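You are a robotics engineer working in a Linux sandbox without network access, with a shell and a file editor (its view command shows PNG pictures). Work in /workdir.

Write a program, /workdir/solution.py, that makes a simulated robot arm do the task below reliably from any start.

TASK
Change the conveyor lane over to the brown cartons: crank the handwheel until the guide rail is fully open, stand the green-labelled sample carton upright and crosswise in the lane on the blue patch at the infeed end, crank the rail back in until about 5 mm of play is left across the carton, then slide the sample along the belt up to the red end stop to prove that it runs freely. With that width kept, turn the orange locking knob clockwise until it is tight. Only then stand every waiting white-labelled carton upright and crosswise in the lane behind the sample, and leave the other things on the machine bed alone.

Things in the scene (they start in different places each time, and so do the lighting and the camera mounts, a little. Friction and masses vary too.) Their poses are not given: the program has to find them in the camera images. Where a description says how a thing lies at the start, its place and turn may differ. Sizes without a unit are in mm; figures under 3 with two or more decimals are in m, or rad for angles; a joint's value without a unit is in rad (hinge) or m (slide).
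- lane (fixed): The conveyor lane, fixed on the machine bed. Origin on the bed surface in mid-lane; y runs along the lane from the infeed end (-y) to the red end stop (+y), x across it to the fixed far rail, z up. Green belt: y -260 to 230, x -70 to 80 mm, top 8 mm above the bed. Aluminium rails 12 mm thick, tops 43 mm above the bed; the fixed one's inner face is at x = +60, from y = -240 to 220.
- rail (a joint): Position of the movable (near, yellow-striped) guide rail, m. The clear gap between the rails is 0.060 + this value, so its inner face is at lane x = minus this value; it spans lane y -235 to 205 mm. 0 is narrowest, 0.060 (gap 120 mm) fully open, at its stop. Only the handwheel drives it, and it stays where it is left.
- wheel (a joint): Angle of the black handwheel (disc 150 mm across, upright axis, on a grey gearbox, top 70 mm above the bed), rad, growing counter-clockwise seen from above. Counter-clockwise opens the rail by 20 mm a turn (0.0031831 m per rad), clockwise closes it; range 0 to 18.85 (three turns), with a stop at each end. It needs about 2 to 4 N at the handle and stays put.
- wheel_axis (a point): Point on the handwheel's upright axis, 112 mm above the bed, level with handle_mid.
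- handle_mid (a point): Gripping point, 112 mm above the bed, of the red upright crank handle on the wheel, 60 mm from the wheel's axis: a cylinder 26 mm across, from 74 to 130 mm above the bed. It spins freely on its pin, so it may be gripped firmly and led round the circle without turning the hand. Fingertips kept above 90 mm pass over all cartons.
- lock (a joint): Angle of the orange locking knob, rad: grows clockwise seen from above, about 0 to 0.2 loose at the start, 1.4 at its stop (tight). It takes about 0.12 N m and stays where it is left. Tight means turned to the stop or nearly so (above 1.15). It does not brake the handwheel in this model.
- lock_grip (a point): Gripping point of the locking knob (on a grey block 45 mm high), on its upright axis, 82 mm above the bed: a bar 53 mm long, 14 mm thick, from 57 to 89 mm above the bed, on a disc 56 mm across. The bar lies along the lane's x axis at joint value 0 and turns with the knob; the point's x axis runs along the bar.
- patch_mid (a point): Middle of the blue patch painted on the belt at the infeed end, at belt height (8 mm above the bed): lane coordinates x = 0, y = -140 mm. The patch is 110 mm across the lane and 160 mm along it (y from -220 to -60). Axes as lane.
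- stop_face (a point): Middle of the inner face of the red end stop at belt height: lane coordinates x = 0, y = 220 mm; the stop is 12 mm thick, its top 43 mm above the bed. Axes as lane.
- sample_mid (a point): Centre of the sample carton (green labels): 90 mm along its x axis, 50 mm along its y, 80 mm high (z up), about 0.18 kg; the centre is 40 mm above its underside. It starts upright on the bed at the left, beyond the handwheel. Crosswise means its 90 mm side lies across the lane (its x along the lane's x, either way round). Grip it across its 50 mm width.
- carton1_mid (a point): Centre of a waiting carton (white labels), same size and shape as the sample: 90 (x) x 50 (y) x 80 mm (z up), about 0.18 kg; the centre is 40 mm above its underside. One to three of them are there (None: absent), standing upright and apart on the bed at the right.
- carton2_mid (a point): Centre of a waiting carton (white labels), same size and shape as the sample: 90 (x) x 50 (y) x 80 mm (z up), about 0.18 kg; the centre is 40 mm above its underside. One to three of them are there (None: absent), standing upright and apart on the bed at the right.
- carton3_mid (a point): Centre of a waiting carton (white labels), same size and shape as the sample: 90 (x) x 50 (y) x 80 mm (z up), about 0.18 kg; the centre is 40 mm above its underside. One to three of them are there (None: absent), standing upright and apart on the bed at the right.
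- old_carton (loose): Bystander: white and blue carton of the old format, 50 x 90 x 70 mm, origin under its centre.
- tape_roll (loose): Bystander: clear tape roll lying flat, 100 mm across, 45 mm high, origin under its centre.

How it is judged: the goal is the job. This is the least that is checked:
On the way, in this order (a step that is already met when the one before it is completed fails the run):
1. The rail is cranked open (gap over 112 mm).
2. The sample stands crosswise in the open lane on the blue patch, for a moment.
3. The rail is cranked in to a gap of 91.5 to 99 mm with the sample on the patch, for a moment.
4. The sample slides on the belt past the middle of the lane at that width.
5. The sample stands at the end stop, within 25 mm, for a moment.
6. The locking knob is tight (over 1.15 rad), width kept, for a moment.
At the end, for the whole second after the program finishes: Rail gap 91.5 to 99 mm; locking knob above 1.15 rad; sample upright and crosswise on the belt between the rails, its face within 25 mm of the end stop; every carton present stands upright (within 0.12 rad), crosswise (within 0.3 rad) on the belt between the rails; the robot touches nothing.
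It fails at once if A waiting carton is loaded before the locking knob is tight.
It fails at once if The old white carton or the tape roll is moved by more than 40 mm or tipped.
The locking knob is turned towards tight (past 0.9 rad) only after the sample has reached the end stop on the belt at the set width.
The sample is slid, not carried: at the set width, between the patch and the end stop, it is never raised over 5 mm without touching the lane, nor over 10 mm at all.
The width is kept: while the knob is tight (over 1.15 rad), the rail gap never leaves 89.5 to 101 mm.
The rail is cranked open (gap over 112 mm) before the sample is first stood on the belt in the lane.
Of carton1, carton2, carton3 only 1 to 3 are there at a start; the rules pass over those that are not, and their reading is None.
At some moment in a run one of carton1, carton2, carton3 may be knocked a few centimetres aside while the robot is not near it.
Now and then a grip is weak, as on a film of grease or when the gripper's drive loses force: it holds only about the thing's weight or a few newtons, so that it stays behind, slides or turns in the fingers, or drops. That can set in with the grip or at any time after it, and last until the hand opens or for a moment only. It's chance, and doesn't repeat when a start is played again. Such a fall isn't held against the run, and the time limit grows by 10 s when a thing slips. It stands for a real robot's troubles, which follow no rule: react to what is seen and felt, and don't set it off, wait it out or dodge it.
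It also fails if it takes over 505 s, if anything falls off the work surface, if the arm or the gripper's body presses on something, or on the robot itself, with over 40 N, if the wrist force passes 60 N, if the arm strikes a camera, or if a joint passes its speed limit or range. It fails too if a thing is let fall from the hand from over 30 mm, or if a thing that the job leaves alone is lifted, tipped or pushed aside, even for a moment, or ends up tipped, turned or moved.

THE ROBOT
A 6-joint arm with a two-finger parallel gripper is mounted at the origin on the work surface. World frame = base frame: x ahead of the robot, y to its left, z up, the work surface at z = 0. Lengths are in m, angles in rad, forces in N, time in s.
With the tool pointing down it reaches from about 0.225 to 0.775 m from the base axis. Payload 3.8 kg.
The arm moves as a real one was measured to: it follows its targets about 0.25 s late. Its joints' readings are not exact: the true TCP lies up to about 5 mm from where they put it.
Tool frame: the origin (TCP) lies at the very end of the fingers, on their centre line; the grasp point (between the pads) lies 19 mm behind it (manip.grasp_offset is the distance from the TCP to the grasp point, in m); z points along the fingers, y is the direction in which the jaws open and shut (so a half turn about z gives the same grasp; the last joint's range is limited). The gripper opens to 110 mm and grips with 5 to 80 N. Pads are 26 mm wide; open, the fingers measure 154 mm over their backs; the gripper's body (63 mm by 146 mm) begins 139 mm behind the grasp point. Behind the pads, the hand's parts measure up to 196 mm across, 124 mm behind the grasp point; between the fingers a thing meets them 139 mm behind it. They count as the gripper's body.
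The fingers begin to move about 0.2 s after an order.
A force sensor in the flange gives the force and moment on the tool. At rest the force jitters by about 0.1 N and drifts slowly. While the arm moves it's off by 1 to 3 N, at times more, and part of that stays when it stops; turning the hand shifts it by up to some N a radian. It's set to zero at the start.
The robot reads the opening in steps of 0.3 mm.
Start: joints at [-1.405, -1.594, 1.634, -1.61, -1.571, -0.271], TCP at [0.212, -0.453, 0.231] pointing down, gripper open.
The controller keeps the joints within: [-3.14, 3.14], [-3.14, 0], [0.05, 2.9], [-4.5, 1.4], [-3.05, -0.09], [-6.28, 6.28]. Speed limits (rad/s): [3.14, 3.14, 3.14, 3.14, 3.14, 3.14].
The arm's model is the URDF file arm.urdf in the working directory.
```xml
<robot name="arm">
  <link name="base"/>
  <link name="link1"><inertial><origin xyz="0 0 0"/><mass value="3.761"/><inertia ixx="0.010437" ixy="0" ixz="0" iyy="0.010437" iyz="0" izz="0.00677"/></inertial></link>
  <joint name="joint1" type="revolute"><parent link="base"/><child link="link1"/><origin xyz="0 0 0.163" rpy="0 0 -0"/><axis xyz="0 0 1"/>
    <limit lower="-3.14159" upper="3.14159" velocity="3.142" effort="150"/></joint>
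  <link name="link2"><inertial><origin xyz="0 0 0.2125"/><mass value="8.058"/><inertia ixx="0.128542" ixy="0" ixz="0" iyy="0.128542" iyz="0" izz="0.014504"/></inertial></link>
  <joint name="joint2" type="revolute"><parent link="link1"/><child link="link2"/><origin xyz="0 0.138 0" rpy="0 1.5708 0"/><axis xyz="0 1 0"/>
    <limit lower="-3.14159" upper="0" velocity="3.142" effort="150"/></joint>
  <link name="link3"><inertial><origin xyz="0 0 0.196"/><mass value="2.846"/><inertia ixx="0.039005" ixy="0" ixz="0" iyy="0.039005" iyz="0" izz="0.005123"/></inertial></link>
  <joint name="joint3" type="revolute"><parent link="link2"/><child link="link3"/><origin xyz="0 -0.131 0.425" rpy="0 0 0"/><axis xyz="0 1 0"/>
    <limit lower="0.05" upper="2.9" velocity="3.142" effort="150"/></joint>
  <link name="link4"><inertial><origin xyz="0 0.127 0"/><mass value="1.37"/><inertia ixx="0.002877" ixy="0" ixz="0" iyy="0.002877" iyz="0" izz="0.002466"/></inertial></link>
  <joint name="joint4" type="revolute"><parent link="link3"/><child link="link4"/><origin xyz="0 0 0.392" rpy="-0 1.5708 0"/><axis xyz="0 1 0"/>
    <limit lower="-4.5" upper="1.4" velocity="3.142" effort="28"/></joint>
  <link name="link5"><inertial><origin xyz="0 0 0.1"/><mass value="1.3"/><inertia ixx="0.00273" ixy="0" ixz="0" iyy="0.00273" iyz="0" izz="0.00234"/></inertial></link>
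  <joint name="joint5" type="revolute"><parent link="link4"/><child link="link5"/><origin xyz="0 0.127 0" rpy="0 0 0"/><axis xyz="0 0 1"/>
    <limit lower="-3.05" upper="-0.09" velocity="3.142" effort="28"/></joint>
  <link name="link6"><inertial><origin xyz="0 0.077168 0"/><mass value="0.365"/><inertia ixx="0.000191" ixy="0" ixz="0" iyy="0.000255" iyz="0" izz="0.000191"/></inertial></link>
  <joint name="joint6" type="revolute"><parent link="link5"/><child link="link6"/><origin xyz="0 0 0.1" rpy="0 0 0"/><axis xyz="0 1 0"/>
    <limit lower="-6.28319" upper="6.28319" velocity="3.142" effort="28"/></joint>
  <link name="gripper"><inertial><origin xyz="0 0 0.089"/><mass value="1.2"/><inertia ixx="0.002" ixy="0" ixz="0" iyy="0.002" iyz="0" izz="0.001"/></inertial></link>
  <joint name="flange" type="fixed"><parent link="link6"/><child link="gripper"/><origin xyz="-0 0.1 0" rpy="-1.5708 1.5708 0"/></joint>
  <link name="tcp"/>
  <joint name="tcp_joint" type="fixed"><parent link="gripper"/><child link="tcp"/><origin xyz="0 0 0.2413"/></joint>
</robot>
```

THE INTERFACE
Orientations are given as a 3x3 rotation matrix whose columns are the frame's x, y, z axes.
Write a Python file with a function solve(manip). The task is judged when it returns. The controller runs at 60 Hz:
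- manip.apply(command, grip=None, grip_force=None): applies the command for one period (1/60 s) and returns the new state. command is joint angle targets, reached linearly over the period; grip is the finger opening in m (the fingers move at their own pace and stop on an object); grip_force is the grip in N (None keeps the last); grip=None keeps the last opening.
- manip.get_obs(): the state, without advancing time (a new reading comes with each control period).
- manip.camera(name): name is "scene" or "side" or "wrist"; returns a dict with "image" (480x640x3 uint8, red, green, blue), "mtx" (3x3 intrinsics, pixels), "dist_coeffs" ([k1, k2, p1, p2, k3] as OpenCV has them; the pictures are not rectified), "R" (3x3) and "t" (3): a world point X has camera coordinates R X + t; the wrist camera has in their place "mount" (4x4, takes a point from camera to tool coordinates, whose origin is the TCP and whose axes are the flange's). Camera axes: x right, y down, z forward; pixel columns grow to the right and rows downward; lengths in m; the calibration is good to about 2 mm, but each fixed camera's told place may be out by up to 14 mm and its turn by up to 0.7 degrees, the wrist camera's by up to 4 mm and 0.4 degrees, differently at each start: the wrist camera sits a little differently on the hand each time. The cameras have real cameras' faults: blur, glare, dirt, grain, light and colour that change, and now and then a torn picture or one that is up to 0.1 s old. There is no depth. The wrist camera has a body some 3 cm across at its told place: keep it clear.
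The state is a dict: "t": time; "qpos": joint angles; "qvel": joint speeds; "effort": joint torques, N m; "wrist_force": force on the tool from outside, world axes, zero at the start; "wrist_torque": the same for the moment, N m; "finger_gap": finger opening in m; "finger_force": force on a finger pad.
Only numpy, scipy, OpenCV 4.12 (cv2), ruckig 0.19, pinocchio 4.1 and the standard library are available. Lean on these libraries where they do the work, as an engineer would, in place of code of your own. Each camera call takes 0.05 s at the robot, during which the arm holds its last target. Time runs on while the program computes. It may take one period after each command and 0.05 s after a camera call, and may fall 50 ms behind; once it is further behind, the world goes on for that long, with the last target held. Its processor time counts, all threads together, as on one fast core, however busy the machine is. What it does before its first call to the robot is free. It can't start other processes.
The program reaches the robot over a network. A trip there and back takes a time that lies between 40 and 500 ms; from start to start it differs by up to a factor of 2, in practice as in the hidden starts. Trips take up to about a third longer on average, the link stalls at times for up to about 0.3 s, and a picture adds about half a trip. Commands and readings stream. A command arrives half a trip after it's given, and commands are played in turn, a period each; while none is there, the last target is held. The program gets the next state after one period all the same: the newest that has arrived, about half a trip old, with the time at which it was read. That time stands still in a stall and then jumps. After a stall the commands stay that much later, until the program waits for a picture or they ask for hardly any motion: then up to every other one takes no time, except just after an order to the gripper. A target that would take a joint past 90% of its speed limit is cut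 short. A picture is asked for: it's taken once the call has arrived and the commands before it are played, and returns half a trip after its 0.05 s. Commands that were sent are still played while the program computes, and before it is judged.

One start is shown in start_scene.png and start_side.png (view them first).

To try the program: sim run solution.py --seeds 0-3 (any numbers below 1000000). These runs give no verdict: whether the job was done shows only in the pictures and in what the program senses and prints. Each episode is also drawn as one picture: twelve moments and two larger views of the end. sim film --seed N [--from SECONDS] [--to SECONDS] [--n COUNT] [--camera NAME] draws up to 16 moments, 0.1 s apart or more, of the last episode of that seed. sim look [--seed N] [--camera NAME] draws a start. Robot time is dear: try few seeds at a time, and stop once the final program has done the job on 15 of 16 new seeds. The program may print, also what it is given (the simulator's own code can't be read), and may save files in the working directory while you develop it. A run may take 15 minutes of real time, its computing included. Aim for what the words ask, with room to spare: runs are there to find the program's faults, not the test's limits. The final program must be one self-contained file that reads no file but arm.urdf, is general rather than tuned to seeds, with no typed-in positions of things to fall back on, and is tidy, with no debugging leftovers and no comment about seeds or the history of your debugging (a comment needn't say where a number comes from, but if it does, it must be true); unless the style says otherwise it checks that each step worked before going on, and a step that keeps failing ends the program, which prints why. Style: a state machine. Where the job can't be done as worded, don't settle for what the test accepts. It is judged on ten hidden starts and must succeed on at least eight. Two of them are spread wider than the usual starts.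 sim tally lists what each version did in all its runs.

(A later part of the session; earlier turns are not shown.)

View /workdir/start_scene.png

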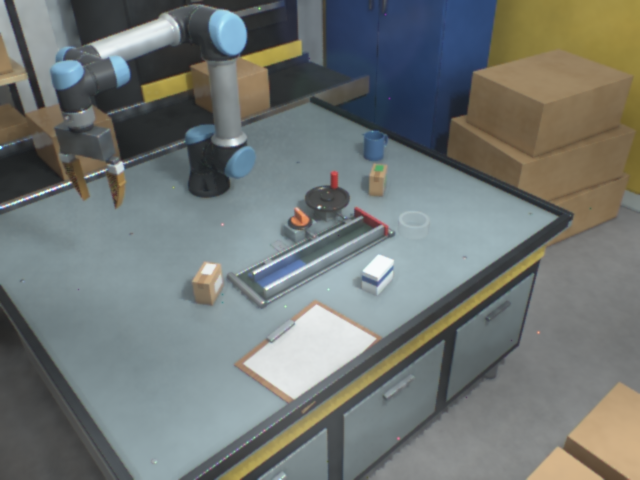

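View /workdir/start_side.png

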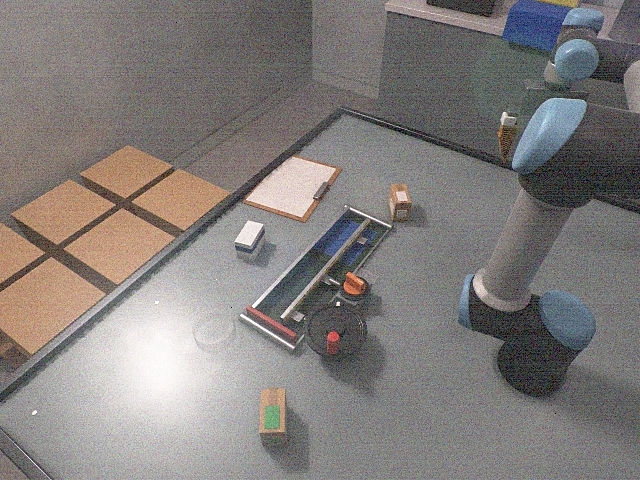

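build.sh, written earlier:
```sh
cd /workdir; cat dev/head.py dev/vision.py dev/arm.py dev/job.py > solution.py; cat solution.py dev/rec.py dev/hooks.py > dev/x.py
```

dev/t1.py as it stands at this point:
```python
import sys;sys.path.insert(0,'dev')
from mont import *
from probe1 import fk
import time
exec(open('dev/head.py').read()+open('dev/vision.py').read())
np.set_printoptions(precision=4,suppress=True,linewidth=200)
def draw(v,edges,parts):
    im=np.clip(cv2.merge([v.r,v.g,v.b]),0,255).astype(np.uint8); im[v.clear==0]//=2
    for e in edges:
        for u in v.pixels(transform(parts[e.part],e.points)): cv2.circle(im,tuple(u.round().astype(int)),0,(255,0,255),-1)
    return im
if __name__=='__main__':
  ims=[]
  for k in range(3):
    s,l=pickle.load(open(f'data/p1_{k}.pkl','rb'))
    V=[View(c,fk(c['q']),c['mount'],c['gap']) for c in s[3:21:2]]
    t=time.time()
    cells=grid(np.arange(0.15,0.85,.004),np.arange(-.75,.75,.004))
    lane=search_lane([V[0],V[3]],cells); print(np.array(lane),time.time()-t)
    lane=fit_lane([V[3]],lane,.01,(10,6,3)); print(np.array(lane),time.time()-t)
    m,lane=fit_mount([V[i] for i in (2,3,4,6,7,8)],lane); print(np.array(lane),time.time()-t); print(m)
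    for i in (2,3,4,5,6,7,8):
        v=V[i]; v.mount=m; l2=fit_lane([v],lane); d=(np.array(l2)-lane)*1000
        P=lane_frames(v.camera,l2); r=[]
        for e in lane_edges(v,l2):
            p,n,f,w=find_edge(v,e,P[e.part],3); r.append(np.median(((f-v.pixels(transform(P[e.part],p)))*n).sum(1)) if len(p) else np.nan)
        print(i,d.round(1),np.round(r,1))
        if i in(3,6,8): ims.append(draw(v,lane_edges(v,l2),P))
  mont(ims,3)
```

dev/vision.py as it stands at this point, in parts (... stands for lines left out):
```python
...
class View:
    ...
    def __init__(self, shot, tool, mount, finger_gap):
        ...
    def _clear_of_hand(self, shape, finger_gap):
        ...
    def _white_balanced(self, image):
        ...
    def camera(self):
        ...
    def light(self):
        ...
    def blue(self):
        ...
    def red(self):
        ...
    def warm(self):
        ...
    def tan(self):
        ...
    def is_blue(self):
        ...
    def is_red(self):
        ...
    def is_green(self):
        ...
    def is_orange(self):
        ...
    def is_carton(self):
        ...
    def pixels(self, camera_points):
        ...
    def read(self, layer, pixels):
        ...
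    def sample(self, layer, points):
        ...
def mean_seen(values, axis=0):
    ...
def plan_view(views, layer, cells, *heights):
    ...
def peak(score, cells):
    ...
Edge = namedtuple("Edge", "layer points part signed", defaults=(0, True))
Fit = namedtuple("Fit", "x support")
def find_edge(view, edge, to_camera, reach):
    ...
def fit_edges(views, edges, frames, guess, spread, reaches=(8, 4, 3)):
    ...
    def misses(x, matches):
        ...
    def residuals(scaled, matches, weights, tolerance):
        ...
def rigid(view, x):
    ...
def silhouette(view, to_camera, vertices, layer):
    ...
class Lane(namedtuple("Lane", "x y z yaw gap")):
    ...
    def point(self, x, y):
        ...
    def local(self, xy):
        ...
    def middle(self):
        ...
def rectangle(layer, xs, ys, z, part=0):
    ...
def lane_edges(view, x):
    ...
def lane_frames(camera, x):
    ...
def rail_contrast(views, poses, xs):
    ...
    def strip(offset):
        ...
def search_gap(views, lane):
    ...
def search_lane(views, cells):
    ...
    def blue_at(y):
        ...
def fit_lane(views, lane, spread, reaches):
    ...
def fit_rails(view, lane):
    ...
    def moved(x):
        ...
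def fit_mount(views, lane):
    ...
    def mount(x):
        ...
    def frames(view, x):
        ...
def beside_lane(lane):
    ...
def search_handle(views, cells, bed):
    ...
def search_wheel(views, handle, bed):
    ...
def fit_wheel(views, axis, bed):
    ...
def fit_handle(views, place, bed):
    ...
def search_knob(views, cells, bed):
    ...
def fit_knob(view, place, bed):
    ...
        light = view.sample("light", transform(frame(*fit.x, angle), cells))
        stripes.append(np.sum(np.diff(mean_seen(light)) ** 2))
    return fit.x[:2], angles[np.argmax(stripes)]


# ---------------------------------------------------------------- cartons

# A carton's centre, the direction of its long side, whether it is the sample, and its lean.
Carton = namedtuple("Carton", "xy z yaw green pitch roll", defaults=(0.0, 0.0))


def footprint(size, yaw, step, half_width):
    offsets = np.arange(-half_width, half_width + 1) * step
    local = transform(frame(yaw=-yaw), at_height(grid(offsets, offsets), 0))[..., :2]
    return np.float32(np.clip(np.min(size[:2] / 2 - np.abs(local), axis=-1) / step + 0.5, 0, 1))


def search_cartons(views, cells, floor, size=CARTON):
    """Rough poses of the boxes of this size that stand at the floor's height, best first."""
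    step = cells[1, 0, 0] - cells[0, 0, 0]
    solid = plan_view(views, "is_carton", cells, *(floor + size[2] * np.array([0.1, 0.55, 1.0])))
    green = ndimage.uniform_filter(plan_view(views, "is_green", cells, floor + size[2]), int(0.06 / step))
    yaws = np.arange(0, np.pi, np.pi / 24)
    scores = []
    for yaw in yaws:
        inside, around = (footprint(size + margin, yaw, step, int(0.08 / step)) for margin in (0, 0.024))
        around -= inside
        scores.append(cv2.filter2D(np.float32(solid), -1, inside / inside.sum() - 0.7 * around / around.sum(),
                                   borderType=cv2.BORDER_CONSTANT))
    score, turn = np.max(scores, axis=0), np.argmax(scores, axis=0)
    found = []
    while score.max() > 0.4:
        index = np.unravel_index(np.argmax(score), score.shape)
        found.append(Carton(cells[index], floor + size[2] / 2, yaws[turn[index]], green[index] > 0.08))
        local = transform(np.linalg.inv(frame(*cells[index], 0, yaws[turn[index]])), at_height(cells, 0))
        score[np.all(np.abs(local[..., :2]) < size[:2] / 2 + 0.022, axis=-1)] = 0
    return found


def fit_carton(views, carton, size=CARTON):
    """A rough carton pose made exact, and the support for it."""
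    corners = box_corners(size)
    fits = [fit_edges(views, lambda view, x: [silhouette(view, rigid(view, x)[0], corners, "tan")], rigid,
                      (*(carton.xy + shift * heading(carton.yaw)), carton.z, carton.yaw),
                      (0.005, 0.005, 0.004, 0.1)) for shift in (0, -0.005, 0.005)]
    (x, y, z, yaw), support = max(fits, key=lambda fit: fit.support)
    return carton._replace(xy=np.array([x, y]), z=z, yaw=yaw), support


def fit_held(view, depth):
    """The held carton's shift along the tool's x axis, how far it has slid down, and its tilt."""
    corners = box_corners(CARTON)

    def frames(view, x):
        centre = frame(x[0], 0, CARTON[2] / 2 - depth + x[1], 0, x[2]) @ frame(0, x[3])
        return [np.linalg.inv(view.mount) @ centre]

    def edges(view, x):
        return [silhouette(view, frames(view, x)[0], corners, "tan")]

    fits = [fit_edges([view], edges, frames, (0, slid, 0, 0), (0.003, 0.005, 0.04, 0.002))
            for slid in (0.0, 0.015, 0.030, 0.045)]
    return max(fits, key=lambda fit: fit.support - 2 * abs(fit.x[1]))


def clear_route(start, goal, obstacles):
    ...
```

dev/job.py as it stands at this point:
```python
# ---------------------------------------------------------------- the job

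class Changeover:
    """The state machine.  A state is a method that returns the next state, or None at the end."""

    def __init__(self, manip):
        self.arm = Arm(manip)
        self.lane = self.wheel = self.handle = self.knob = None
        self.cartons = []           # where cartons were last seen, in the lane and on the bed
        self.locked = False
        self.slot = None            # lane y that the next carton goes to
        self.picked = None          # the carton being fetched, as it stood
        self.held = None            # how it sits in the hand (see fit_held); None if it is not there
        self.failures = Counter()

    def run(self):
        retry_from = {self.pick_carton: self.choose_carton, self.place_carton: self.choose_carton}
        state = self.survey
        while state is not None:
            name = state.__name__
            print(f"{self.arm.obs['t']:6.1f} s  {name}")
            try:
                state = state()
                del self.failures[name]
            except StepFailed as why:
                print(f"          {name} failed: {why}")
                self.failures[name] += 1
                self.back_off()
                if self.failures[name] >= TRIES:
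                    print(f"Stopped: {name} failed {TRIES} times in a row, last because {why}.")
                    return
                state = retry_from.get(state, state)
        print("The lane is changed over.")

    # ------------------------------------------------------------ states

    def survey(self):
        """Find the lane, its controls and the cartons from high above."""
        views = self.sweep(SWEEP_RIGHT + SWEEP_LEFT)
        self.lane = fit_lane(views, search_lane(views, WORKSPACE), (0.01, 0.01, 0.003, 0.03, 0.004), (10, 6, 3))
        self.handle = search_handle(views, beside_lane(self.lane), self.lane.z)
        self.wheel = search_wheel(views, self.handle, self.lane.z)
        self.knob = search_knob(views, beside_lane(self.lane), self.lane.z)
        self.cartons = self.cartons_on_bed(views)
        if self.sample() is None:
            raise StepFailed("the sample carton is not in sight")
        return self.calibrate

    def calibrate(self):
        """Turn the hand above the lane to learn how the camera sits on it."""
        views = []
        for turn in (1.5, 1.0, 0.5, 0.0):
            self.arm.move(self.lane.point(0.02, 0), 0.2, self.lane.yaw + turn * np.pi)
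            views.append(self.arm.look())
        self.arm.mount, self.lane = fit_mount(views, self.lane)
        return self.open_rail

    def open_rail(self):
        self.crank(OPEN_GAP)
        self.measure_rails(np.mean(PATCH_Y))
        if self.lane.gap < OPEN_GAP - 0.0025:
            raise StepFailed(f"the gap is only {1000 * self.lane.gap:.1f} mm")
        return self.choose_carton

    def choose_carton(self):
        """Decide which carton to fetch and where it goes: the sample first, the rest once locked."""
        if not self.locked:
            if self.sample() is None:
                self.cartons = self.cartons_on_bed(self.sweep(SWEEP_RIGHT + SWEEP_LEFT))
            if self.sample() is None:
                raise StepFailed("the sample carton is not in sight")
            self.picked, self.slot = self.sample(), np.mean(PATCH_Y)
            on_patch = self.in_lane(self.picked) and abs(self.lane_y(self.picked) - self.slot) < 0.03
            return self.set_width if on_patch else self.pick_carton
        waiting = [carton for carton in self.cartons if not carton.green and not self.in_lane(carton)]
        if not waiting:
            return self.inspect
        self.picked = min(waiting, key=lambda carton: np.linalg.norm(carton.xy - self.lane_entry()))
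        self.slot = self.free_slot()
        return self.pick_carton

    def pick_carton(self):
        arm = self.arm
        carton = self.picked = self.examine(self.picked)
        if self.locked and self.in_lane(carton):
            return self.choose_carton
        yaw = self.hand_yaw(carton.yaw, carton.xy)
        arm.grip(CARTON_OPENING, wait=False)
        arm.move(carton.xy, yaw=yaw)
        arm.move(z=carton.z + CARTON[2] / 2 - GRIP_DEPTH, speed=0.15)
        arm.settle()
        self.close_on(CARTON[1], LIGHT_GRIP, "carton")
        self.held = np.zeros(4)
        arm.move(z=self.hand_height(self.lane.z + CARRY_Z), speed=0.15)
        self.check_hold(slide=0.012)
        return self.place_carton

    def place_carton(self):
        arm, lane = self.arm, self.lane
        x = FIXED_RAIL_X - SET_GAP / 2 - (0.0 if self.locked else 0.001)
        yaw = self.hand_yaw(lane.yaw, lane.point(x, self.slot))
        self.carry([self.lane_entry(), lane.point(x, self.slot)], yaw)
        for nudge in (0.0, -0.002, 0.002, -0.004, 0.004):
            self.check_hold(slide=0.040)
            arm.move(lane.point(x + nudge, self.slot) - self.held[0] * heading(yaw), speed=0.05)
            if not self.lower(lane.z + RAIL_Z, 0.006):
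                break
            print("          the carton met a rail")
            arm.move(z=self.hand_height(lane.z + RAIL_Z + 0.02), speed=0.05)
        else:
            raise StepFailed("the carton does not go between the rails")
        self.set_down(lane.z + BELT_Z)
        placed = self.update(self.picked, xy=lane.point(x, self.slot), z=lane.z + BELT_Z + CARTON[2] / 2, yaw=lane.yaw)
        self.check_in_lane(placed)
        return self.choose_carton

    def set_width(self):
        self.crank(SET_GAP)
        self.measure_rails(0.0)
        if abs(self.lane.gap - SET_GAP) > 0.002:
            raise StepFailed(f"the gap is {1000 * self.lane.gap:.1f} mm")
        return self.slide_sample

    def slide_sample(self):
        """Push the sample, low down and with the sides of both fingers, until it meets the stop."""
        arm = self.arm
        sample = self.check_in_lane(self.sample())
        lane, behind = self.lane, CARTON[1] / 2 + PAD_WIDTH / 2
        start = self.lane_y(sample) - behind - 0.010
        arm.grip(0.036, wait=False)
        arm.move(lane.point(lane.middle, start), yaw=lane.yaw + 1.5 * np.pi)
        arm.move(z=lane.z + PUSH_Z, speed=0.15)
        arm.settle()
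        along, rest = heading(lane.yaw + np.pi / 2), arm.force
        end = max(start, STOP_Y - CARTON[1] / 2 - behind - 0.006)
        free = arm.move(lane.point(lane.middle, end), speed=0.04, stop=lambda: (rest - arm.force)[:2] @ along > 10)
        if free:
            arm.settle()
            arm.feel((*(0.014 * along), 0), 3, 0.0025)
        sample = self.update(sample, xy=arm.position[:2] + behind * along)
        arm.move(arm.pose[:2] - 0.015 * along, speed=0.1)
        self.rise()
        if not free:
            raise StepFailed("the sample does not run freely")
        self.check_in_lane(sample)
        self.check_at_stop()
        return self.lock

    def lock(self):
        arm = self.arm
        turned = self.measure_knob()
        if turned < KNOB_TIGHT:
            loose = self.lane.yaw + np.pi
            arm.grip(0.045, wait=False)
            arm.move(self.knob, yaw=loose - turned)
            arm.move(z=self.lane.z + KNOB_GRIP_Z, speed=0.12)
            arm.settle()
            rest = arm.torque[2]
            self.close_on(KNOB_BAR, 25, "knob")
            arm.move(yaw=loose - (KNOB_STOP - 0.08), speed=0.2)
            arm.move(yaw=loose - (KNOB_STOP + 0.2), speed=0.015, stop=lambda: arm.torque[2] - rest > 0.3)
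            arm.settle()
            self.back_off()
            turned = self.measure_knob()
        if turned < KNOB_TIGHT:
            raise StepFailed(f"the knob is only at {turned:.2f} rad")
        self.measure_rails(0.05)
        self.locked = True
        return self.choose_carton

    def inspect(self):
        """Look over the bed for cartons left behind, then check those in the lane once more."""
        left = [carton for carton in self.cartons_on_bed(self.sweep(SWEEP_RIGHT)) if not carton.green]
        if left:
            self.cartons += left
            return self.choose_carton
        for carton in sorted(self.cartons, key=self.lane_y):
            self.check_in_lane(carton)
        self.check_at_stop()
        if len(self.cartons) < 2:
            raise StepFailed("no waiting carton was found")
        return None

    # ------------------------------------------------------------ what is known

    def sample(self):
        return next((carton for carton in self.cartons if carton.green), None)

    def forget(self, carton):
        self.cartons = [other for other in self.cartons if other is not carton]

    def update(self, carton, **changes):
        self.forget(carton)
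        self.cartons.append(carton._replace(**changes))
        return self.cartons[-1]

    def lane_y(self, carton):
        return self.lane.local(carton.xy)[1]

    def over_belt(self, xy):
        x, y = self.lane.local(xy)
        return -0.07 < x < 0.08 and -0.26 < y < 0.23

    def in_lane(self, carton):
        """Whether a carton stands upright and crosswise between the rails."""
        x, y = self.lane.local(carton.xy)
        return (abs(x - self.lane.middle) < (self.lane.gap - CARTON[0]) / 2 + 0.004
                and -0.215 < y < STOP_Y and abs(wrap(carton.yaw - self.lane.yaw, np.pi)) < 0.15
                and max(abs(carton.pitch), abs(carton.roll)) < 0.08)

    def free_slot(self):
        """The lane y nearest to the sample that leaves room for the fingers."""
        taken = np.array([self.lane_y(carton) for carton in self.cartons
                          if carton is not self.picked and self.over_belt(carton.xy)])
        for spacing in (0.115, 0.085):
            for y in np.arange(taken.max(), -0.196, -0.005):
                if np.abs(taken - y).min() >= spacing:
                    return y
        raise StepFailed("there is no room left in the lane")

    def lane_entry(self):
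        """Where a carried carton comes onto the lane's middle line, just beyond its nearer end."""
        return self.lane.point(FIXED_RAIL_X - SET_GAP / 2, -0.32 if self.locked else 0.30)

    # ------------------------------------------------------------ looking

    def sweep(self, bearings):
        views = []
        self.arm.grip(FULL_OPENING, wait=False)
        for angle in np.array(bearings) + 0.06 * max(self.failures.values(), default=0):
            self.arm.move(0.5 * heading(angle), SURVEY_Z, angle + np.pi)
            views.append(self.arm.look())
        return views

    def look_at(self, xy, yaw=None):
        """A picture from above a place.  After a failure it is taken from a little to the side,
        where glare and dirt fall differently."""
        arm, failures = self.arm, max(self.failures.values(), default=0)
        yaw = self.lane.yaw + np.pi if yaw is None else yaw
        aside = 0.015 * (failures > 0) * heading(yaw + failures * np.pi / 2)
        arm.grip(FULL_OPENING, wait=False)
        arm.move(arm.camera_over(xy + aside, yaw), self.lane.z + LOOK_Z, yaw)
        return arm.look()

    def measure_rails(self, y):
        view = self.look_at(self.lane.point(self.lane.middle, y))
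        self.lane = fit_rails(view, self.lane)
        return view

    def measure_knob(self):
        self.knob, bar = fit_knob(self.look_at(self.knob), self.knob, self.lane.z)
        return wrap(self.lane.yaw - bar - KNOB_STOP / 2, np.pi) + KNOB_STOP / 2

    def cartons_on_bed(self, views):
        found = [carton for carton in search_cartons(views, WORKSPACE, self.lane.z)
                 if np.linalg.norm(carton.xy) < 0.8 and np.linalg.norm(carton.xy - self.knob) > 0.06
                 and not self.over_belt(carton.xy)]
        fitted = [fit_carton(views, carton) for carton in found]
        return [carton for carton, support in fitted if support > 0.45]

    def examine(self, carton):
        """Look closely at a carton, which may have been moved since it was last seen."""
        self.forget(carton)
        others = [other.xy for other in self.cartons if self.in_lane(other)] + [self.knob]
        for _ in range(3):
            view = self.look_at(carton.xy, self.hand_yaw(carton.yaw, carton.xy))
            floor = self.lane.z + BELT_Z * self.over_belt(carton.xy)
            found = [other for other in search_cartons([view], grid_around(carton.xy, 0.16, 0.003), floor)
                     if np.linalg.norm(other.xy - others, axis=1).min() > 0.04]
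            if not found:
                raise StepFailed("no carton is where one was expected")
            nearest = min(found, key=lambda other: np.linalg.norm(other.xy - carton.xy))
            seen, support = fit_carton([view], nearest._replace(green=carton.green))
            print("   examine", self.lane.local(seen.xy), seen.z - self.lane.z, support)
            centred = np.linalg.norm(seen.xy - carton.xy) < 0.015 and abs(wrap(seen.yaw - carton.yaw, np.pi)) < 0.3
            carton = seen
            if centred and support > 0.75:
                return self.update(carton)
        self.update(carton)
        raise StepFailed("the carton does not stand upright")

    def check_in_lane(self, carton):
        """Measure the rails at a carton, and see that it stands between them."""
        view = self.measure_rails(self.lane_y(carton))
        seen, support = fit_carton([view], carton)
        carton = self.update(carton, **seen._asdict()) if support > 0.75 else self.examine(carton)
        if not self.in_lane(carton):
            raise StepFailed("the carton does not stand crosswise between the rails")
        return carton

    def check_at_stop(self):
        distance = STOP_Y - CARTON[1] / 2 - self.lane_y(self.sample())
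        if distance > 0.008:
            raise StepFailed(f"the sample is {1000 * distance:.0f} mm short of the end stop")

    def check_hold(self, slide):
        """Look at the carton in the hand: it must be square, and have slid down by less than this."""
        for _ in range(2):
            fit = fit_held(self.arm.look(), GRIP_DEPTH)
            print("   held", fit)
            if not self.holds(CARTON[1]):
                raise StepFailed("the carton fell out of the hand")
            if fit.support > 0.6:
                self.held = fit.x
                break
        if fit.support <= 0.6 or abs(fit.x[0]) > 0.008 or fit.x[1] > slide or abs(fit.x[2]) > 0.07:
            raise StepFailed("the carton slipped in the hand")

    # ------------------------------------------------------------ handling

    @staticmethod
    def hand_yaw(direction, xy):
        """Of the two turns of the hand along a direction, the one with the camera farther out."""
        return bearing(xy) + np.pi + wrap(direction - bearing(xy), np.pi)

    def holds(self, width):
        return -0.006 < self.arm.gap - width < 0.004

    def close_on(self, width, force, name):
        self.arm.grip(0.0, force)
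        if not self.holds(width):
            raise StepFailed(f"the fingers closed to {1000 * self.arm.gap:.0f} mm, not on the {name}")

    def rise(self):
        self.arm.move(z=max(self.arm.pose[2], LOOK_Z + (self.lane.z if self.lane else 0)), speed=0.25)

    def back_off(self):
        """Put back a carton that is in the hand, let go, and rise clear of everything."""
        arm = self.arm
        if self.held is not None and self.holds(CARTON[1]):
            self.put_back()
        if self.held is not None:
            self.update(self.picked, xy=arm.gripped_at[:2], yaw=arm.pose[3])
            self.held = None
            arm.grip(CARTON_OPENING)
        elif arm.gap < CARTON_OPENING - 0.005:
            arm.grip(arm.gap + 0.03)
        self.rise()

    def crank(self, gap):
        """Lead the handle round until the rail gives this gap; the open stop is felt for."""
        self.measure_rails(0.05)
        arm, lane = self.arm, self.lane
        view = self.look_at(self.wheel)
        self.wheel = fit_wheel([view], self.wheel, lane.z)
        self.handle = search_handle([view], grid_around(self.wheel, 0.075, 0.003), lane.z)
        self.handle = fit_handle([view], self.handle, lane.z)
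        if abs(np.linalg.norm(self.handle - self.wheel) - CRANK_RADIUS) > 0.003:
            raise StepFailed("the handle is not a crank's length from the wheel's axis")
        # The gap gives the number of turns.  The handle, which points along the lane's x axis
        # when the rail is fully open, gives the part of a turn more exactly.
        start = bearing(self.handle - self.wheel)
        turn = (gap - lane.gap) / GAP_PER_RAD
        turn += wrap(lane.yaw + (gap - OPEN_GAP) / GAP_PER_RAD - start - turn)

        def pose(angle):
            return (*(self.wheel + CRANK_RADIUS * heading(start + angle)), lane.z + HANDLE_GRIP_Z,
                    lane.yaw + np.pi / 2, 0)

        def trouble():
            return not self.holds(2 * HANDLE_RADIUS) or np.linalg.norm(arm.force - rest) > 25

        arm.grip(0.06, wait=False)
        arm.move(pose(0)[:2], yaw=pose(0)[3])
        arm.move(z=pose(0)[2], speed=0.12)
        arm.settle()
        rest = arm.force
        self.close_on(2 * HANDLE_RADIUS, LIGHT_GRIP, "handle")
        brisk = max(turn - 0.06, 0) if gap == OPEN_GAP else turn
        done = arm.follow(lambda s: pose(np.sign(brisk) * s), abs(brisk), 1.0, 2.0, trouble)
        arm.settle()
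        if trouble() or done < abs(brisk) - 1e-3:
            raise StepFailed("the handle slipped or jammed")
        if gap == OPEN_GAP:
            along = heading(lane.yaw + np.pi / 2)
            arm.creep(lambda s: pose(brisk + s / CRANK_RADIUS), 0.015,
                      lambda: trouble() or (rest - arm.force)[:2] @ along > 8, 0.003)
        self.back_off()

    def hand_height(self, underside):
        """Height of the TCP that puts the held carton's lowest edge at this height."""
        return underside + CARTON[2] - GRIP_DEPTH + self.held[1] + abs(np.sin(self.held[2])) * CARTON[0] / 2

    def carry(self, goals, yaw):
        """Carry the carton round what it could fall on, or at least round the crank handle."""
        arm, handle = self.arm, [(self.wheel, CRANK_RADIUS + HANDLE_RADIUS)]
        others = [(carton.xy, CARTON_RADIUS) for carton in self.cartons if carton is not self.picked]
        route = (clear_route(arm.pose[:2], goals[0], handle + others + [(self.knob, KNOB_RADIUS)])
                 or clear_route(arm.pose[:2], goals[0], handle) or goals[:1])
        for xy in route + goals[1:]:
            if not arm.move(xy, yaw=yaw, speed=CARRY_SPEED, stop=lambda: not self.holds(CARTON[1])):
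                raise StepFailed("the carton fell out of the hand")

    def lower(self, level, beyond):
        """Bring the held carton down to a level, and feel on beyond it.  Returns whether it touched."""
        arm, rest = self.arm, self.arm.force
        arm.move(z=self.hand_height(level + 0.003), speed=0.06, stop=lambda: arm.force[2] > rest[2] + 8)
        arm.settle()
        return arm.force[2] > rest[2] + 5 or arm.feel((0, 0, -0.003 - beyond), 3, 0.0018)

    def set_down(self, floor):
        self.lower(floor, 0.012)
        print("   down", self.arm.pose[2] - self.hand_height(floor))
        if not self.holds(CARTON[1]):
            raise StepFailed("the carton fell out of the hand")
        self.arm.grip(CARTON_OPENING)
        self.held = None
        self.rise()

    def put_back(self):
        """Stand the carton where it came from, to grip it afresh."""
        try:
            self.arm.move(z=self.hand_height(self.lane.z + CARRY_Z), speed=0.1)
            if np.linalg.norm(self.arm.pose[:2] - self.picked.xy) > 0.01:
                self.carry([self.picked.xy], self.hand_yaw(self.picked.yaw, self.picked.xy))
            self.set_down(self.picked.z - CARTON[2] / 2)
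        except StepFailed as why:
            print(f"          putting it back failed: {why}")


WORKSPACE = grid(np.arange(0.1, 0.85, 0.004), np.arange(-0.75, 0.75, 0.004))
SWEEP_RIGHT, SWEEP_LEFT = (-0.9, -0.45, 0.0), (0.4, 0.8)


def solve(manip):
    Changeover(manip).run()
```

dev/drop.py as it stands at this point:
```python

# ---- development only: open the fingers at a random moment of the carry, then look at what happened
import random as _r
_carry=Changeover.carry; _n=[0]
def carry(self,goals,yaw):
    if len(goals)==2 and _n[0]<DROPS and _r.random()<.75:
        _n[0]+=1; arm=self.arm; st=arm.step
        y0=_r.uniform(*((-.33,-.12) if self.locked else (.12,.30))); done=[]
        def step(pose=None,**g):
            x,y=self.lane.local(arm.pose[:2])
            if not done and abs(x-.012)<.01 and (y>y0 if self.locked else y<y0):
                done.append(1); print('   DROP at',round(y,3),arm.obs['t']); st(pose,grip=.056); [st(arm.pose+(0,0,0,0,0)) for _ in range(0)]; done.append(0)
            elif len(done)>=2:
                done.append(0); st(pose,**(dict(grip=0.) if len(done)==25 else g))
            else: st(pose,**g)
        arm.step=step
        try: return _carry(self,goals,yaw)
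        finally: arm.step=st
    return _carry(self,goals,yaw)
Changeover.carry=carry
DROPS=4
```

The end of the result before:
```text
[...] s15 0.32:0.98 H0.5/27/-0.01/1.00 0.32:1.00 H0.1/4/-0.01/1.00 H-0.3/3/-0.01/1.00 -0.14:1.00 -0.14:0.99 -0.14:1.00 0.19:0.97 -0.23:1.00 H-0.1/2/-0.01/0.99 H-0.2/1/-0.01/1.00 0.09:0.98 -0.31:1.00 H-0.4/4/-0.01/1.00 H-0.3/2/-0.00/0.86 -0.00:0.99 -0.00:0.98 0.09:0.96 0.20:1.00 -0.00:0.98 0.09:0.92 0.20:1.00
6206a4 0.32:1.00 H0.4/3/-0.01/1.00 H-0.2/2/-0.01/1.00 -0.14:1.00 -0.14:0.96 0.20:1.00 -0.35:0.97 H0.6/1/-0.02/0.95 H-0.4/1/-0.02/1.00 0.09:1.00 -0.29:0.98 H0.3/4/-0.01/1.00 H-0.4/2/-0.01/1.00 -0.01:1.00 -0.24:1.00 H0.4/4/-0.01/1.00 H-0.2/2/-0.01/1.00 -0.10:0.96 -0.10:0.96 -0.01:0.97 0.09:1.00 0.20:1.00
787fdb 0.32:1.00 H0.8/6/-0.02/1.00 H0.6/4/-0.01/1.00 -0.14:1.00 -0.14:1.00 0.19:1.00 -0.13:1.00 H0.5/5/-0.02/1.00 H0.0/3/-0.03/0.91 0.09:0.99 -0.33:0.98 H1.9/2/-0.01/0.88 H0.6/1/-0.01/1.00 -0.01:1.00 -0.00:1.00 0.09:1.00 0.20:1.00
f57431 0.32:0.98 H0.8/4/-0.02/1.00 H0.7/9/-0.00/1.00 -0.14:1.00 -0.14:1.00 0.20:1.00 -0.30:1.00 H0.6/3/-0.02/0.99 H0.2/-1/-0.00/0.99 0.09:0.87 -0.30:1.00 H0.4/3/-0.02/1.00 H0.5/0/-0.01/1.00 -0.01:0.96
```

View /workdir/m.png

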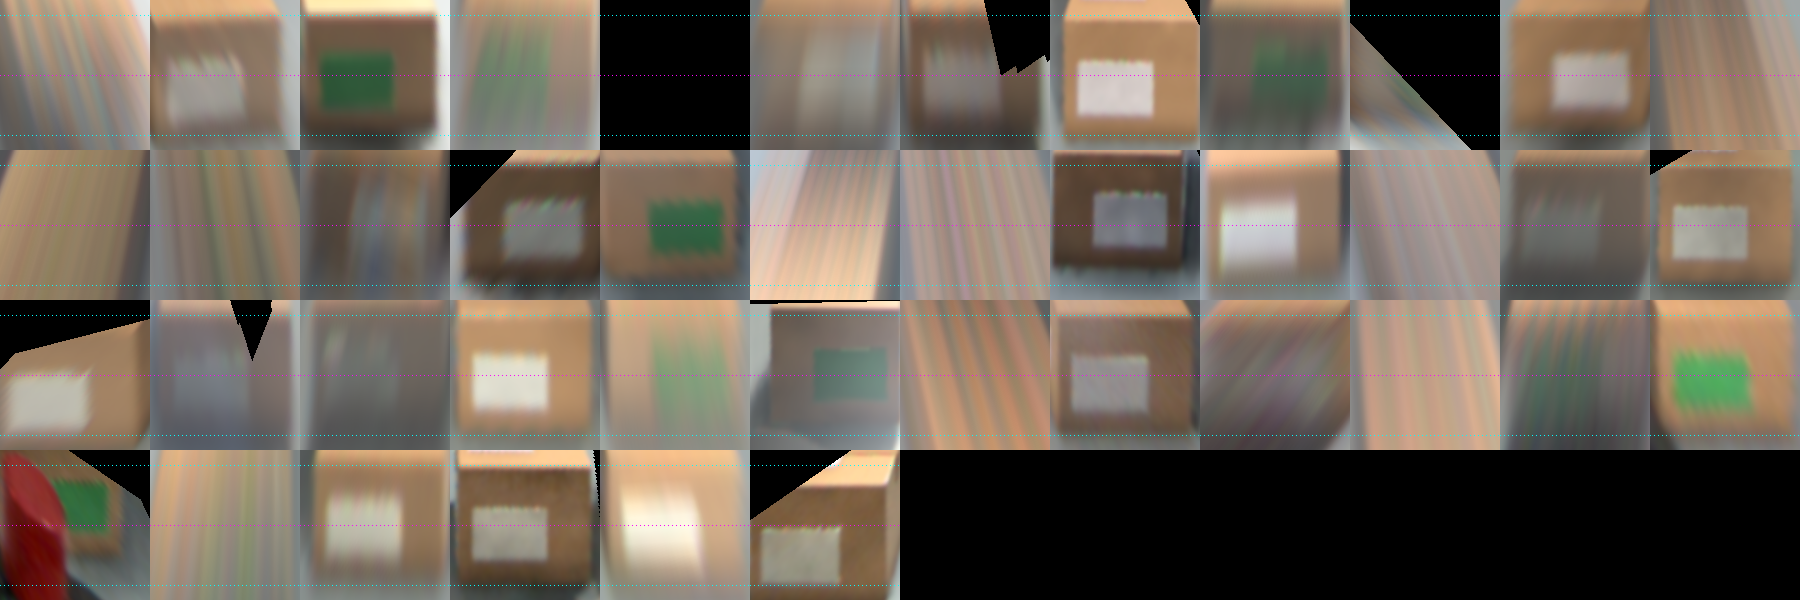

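```bash
cd /workdir; python3 - <<'E'
def sub(s,a,b):
    assert s.count(a)==1,(s.count(a),a); return s.replace(a,b)
s=open('dev/vision.py').read()
s=sub(s,'''# A carton's centre, the direction of its long side, whether it is the sample, and its lean.
Carton = namedtuple("Carton", "xy z yaw green pitch roll", defaults=(0.0, 0.0))''','''# A carton's centre, the direction of its longest level side, whether it is the sample, and its
# posture: a key of POSTURES, or "askew" if it fits none of them or has not been seen since it fell.
Carton = namedtuple("Carton", "xy z yaw green posture")
POSTURES = {"upright": CARTON, "on its side": CARTON[[0, 2, 1]], "on end": CARTON[[2, 1, 0]]}''')
s=sub(s,'''def search_cartons(views, cells, floor, size=CARTON):
    """Rough poses of the boxes of this size that stand at the floor's height, best first."""
    step = cells[1, 0, 0] - cells[0, 0, 0]
''','''def search_cartons(views, cells, floor, posture="upright"):
    """Rough poses of the cartons that rest in this posture at the floor's height, best first."""
    step, size = cells[1, 0, 0] - cells[0, 0, 0], POSTURES[posture]
''')
s=sub(s,"green[index] > 0.08))","green[index] > 0.08, posture))")
s=sub(s,"def fit_carton(views, carton, size=CARTON):","def fit_carton(views, carton):")
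s=sub(s,"    corners = box_corners(size)\n","    corners = box_corners(POSTURES[carton.posture])\n")
s=sub(s,'frames(view, x)[0], corners, "tan")','frames(view, x)[0], corners, "warm")')
s=sub(s,'''def fit_held(''','''def fit_posture(view, xy, floor):
    """The carton at a place, in the posture that fits it best, and the support for that."""
    cells = grid_around(xy, 0.10, 0.003)
    fits = []
    for posture in POSTURES:
        found = search_cartons([view], cells, floor, posture)
        if found:
            carton, support = fit_carton([view], min(found, key=lambda other: np.linalg.norm(other.xy - xy)))
            if np.linalg.norm(carton.xy - xy) < 0.04:
                fits.append((carton, support))
    return max(fits, key=lambda fit: fit[1] + 0.04 * (fit[0].posture == "upright"), default=(None, 0.0))


def top_direction(view, carton):
    """Where the top of a carton on its side points: the label there is nearer to the bottom."""
    face = frame(*carton.xy, carton.z + CARTON[1] / 2, carton.yaw)
    strip = at_height(grid(np.linspace(-0.035, 0.035, 30), np.linspace(0.014, 0.021, 5)), 0)
    left, right = (mean_seen(view.sample("tan", transform(face, side * strip)).ravel()) for side in (1, -1))
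    return carton.yaw + np.copysign(np.pi / 2, left - right)


def fit_held(''')
open('dev/vision.py','w').write(s)

j=open('dev/job.py').read()
j=sub(j,'''        self.failures = Counter()
''','''        self.rescues = 0
        self.failures = Counter()
''')
j=sub(j,'''        retry_from = {self.pick_carton: self.choose_carton, self.place_carton: self.choose_carton}
''','''        carton_states = (self.pick_carton, self.place_carton, self.clear_away, self.stand_up, self.inspect)
''')
j=sub(j,"state = retry_from.get(state, state)","state = self.choose_carton if state in carton_states else state")
j=sub(j,'''        carton = self.picked = self.examine(self.picked)
        if self.locked''','''        carton = self.picked = self.examine(self.picked)
        if carton.posture != "upright":
            return self.clear_away
        if self.locked''')
j=sub(j,"slide=0.012","slide=0.015")
j=sub(j,"lane.z + RAIL_Z, 0.006","lane.z + RAIL_Z, 0.008")
j=sub(j,'''    def set_width(self):''','''    def clear_away(self):
        """Take a fallen or leaning carton to a free part of the bed, where it comes to rest flat."""
        arm, carton = self.arm, self.picked
        self.rescues += 1
        if self.rescues > TRIES or carton.posture == "on end":
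            raise StepFailed(f"a carton that is {carton.posture} cannot be stood upright")
        spot = self.free_spot()
        crowded = any(np.linalg.norm(other.xy - carton.xy) < 0.12 for other in self.cartons if other is not carton)
        above, depth = self.lane.z + (0.098 if crowded else 0.066), self.lane.z + 0.033
        arm.grip(0.1, wait=False)
        arm.move(carton.xy, yaw=self.hand_yaw(carton.yaw, carton.xy))
        arm.move(z=above, speed=0.1)
        arm.settle()
        if arm.feel((0, 0, depth - above), 5, 0.0025):
            arm.move(z=arm.pose[2] + 0.003)
        depth = arm.pose[2]
        arm.grip(0.0, LIGHT_GRIP)
        if not self.has_carton():
            raise StepFailed("the fingers missed the fallen carton")
        self.held = np.zeros(4)
        arm.move(z=depth + CARRY_Z, speed=0.1)
        self.carry([spot], bearing(spot) + np.pi)
        arm.move(z=depth + 0.008, speed=0.06)
        arm.settle()
        arm.feel((0, 0, self.lane.z + 0.012 - arm.pose[2]), 3, 0.0018)
        self.let_go(FULL_OPENING)
        self.picked = self.update(carton, xy=spot, yaw=bearing(spot))
        return self.stand_up

    def stand_up(self):
        """Grip a carton on its side by its ends with the hand tilted, and tilt the hand the other way."""
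        arm = self.arm
        carton = self.picked = self.examine(self.picked)
        if carton.posture != "on its side":
            return self.choose_carton
        top = top_direction(arm.look(), carton)
        yaw = self.hand_yaw(top + np.pi / 2, carton.xy) - np.pi / 2
        tilt = np.copysign(np.pi / 4, np.cos(yaw - top))
        grip = (*carton.xy, carton.z) + 0.007 * arm.tool_frame((0, 0, 0, yaw, tilt))[:3, 2]
        arm.move(grip[:2], yaw=yaw, tilt=tilt)
        arm.move(z=grip[2], speed=0.1)
        arm.settle()
        self.close_on(CARTON[0], LIGHT_GRIP, "carton's ends")
        self.held = np.zeros(4)
        standing = grip[2] + (CARTON[2] - CARTON[1]) / 2
        arm.move(z=standing + 0.025, speed=0.1)
        arm.move(tilt=-tilt, speed=0.15)
        arm.move(z=standing + 0.005, speed=0.05)
        arm.settle()
        arm.feel((0, 0, -0.012), 3, 0.0018)
        self.let_go(FULL_OPENING)
        return self.choose_carton

    def set_width(self):''')
j=sub(j,"and max(abs(carton.pitch), abs(carton.roll)) < 0.08)",'and carton.posture == "upright")')
j=sub(j,'''    def lane_entry(self):''','''    def free_spot(self):
        """A place on the bed at the right with room to tilt the hand, as near as may be."""
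        spots = (np.arange(0.46, 0.59, 0.02)[:, None, None] * heading(np.arange(-1.15, -0.3, 0.03)).T).reshape(-1, 2)
        machine = np.abs(self.lane.local(spots) - (-0.05, 0)) - (0.15, 0.28)
        room = [np.linalg.norm(np.maximum(machine, 0), axis=1)]
        room += [np.linalg.norm(spots - carton.xy, axis=1) - CARTON_RADIUS
                 for carton in self.cartons if carton is not self.picked]
        distance = np.linalg.norm(spots - self.picked.xy, axis=1)
        return spots[np.argmax(np.minimum(np.min(room, axis=0), 0.18) - 0.05 * distance)]

    def lane_entry(self):''')
a=j.index("    def examine"); b=j.index("    def check_at_stop")
j=j[:a]+'''    def examine(self, carton):
        """Look closely at a carton, which may have been moved or tipped since it was last seen."""
        others = [other.xy for other in self.cartons if other is not carton and self.in_lane(other)]
        for _ in range(3):
            view = self.look_at(carton.xy, self.hand_yaw(carton.yaw, carton.xy))
            floor = self.lane.z + BELT_Z * self.over_belt(carton.xy)
            places = [found.xy for found in search_cartons([view], grid_around(carton.xy, 0.16, 0.003), floor)
                      if np.linalg.norm(found.xy - (others + [self.knob]), axis=1).min() > 0.04]
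            nearest = min(places, key=lambda xy: np.linalg.norm(xy - carton.xy), default=carton.xy)
            seen, support = fit_posture(view, nearest, floor)
            if seen is None:
                if not (carton.green and self.in_lane(carton)):
                    self.forget(carton)
                raise StepFailed("no carton is where one was expected")
            print("   examine", self.lane.local(seen.xy), seen.z - self.lane.z, seen.posture, support)
            centred = np.linalg.norm(seen.xy - carton.xy) < 0.015 and abs(wrap(seen.yaw - carton.yaw, np.pi)) < 0.3
            carton = self.update(carton, xy=seen.xy, z=seen.z, yaw=seen.yaw,
                                 posture=seen.posture if support > 0.75 else "askew")
            if centred and carton.posture != "askew":
                break
        return carton

    def check_in_lane(self, carton):
        """Measure the rails at a carton, and see that it stands between them."""
        view = self.measure_rails(self.lane_y(carton))
        seen, support = fit_carton([view], carton._replace(posture="upright"))
        carton = self.update(carton, **seen._asdict()) if support > 0.85 else self.examine(carton)
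        if not self.in_lane(carton):
            raise StepFailed("the carton does not stand upright and crosswise between the rails")
        return carton

'''+j[b:]
j=j.replace("self.holds(CARTON[1])","self.has_carton()")
j=sub(j,'''    def close_on(''','''    def has_carton(self):
        """Whether the closed fingers are still kept apart by a carton."""
        return self.arm.gap > CARTON[1] - 0.008

    def close_on(''')
j=sub(j,'''speed=0.25)

''','''speed=0.25)
        self.arm.move(tilt=0.0)

''')
j=sub(j,"self.update(self.picked, xy=arm.gripped_at[:2], yaw=arm.pose[3])",'self.update(self.picked, xy=arm.gripped_at[:2], yaw=arm.pose[3], posture="askew")')
j=sub(j,'''        if not self.has_carton():
            raise StepFailed("the carton fell out of the hand")
        self.arm.grip(CARTON_OPENING)
''','''        self.let_go(CARTON_OPENING)

    def let_go(self, opening):
        if not self.has_carton():
            raise StepFailed("the carton fell out of the hand")
        self.arm.grip(opening)
''')
open('dev/job.py','w').write(j)
d=open('dev/drop.py').read()
d=d.replace("(-.33,-.12) if self.locked else (.12,.30)","(-.32,-.26) if self.locked else (.235,.27)").replace("DROPS=4","DROPS=2").replace("_r.random()<.75","(self.locked or _n[0]==0)")
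open('dev/drop.py','w').write(d)
E
sh dev/build.sh; cat dev/x.py dev/drop.py > dev/xd.py; sim run dev/xd.py --seeds 11,12,16,17 > log3.txt; grep -v -E "measure_|choose_carton|check_in" log3.txt | cut -c1-200
```

```text
seed 11: stopped at 137.82 s: the force at the wrist passed 60 N (137.82 s, 1.99 s of it while the program computed)
  peaks (forces smoothed over 0.04 s; joint_speed as a share of its limit): {'wrist_N': 60.09, 'joint_speed': 0.6}
  printed:
       0.0 s  survey
                . cartons_on_bed [(array([-0.1495,  0.3183]), True), (array([-0.0431, -0.3199]), False), (array([-0.167 , -0.2966]), False)]
      12.5 s  calibrate
      25.9 s  open_rail
      64.5 s  pick_carton
       examine [-0.1515  0.3191] 0.03962204626853861 upright 1.0
       held Fit(x=array([ 0.0007,  0.0019, -0.0127,  0.0001]), support=np.float64(1.0))
      75.3 s  place_carton
       DROP at 0.241 77.5333
              place_carton failed: the carton fell out of the hand
      81.0 s  pick_carton
       examine [-0.0133  0.1495] 0.05080865524761814 on end 0.4785714285714286
       examine [-0.0012  0.1364] 0.0359293387553797 on its side 1.0
       examine [-0.0009  0.1361] 0.03793185003399766 on its side 0.9642857142857143
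      88.2 s  clear_away
     122.6 s  stand_up
       examine [-0.3292 -0.4785] 0.02283938725341023 on its side 1.0
seed 12: ran (319.05 s, 3.13 s of it while the program computed)
  peaks (forces smoothed over 0.04 s; joint_speed as a share of its limit): {'wrist_N': 29.41, 'joint_speed': 0.69}
  printed:
       0.0 s  survey
                . cartons_on_bed [(array([-0.1468,  0.3456]), True), (array([-0.1267, -0.406 ]), False)]
      12.5 s  calibrate
      26.1 s  open_rail
      64.0 s  pick_carton
       examine [-0.1484  0.345 ] 0.03888607853061749 upright 1.0
       held Fit(x=array([ 0.0012,  0.0018, -0.0151,  0.0002]), support=np.float64(0.948051948051948))
      74.8 s  place_carton
       DROP at 0.265 78.8583
              place_carton failed: the carton fell out of the hand
      82.4 s  pick_carton
       examine [0.0138 0.32  ] 0.01823043174231946 on its side 1.0
       examine [0.0133 0.317 ] 0.02454291427746439 on its side 1.0
      87.9 s  clear_away
     120.2 s  stand_up
       examine [-0.3709 -0.3411] 0.021759279538573633 on its side 1.0
     142.7 s  pick_carton
       examine [-0.3795 -0.3462] 0.03696575435442071 upright 1.0
       held Fit(x=array([-0.0001,  0.0013, -0.0085,  0.0001]), support=np.float64(1.0))
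     153.2 s  place_carton
       held Fit(x=array([-0.0004, -0.0006, -0.0069, -0.    ]), support=np.float64(1.0))
       down -0.002939999999999998
     179.8 s  set_width
     204.7 s  slide_sample
     229.1 s  lock
     250.4 s  pick_carton
       examine [-0.1031 -0.372 ] 0.03728837106587169 upright 0.9236111111111112
       examine [-0.1041 -0.3719] 0.038918327180282535 upright 1.0
       held Fit(x=array([-0.0002,  0.0004, -0.009 ,  0.0003]), support=np.float64(1.0))
     263.3 s  place_carton
       DROP at -0.261 265.9917
              place_carton failed: the carton fell out of the hand
     269.5 s  pick_carton
       examine [ 0.011  -0.2352] 0.0421644769516045 upright 0.8333333333333334
       examine [ 0.0108 -0.236 ] 0.04776778391614266 upright 0.8804347826086957
       held Fit(x=array([-0.0007, -0.0002, -0.0054,  0.0005]), support=np.float64(0.935064935064935))
     281.7 s  place_carton
       held Fit(x=array([-0.0012,  0.0008, -0.0221,  0.0004]), support=np.float64(0.9090909090909091))
       down -0.004469999999999995
     303.6 s  inspect
                . cartons_on_bed []
    The lane is changed over.
    saved data/r_3d79b6.pkl
seed 16: ran (370.31 s, 3.18 s of it while the program computed)
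  peaks (forces smoothed over 0.04 s; joint_speed as a share of its limit): {'wrist_N': 22.3, 'joint_speed': 0.6}
  printed:
       0.0 s  survey
                . cartons_on_bed [(array([-0.1506,  0.3986]), True), (array([-0.2027, -0.2717]), False), (array([-0.0377, -0.4662]), False), (array([-0.1926, -0.3974]), False)]
      12.2 s  calibrate
      25.2 s  open_rail
      61.0 s  pick_carton
       examine [-0.1523  0.3993] 0.03875010555876761 upright 1.0
       held Fit(x=array([ 0.001 ,  0.001 , -0.0173,  0.0001]), support=np.float64(0.9868421052631579))
      71.6 s  place_carton
       DROP at 0.238 74.6
              place_carton failed: the carton fell out of the hand
      78.0 s  pick_carton
       examine [-0.0051  0.1433] 0.03157787686316116 on its side 0.9930555555555556
       examine [-0.0043  0.1433] 0.03408411225015344 on its side 1.0
      82.9 s  clear_away
     114.2 s  stand_up
       examine [-0.3289 -0.5649] 0.022924649993944026 on its side 1.0
     135.1 s  pick_carton
       examine [-0.3247 -0.5627] 0.03885727980404574 upright 1.0
       held Fit(x=array([ 0.0003,  0.0018, -0.0094,  0.0003]), support=np.float64(1.0))
     145.3 s  place_carton
       held Fit(x=array([-0.0002,  0.001 , -0.0117,  0.0002]), support=np.float64(1.0))
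       down -0.004379999999999995
     172.3 s  set_width
     196.7 s  slide_sample
     220.6 s  lock
     241.4 s  pick_carton
       examine [-0.0378 -0.4698] 0.03856876175080359 upright 1.0
       held Fit(x=array([ 0.0008,  0.0018, -0.0119,  0.0005]), support=np.float64(1.0))
     251.9 s  place_carton
       DROP at -0.313 254.7917
              place_carton failed: the carton fell out of the hand
     258.2 s  pick_carton
       examine [ 0.0164 -0.2997] 0.03861968774772499 upright 0.9444444444444444
       held Fit(x=array([ 0.0002,  0.0006, -0.0039,  0.0007]), support=np.float64(0.961038961038961))
     268.1 s  place_carton
       held Fit(x=array([-0.0001,  0.0005, -0.0273,  0.0002]), support=np.float64(0.974025974025974))
       down -0.005369999999999993
     289.1 s  pick_carton
       examine [-0.1933 -0.4013] 0.03890271708448602 upright 1.0
       held Fit(x=array([ 0.0003,  0.0005, -0.0075,  0.0005]), support=np.float64(1.0))
     299.7 s  place_carton
       held Fit(x=array([-0.0005,  0.0002, -0.0138,  0.0005]), support=np.float64(1.0))
       down -0.0032999999999999974
     320.8 s  pick_carton
       examine [-0.2035 -0.2749] 0.03645872039674297 upright 1.0
       held Fit(x=array([-0.0001, -0.0014,  0.0004,  0.0001]), support=np.float64(1.0))
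     331.0 s  place_carton
       held Fit(x=array([-0.0006, -0.0007, -0.0078,  0.0001]), support=np.float64(0.987012987012987))
       down -0.0037499999999999964
     351.0 s  inspect
                . cartons_on_bed []
    The lane is changed over.
    saved data/r_c94ed8.pkl
seed 17: ran (133.9 s, 1.97 s of it while the program computed)
  peaks (forces smoothed over 0.04 s; joint_speed as a share of its limit): {'wrist_N': 20.52, 'joint_speed': 0.58}
  printed:
       0.0 s  survey
                . cartons_on_bed [(array([-0.2969, -0.2872]), False), (array([-0.2525, -0.1521]), False), (array([-0.1204, -0.4501]), False), (array([-0.2215,  0.4054]), True), (array([ 0.1259, -0.096
      12.5 s  calibrate
      26.3 s  open_rail
      64.8 s  pick_carton
       examine [-0.2231  0.4041] 0.037685237683821156 upright 0.9565217391304348
       held Fit(x=array([-0.002 ,  0.0335,  0.0692, -0.0031]), support=np.float64(0.5434782608695652))
              pick_carton failed: the carton fell out of the hand
      77.5 s  pick_carton
       examine [-0.2259  0.4108] 0.03766551110758693 upright 1.0
       held Fit(x=array([ 0.0032, -0.0019,  0.0489,  0.0012]), support=np.float64(0.5844155844155844))
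       held Fit(x=array([ 0.0032, -0.0018,  0.0494,  0.0013]), support=np.float64(0.5974025974025974))
              pick_carton failed: the carton slipped in the hand
       down -0.0017699999999999973
      95.8 s  pick_carton
       examine [-0.2254  0.4112] 0.03713079194735342 upright 1.0
       held Fit(x=array([ 0.0031, -0.0023,  0.0475,  0.001 ]), support=np.float64(0.5454545454545454))
       held Fit(x=array([ 0.0031, -0.0023,  0.0489,  0.001 ]), support=np.float64(0.5714285714285714))
              pick_carton failed: the carton slipped in the hand
       down -0.0019500000000000246
     113.8 s  pick_carton
       examine [-0.2246  0.4115] 0.03810800596021927 upright 1.0
       held Fit(x=array([ 0.0032, -0.0013,  0.0508,  0.0009]), support=np.float64(0.5844155844155844))
       held Fit(x=array([ 0.0032, -0.0013,  0.052 ,  0.0009]), support=np.float64(0.5454545454545454))
              pick_carton failed: the carton slipped in the hand
       down -0.0019500000000000246
    Stopped: pick_carton failed 4 times in a row, last because the carton slipped in the hand.
    saved data/r_491e82.pkl
seed 11 drawn, picture: /workdir/pics/film_21_11.png
seed 12 drawn, picture: /workdir/pics/film_21_12.png
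seed 16 drawn, picture: /workdir/pics/film_21_16.png
seed 17 drawn, picture: /workdir/pics/film_21_17.png
4 run
```

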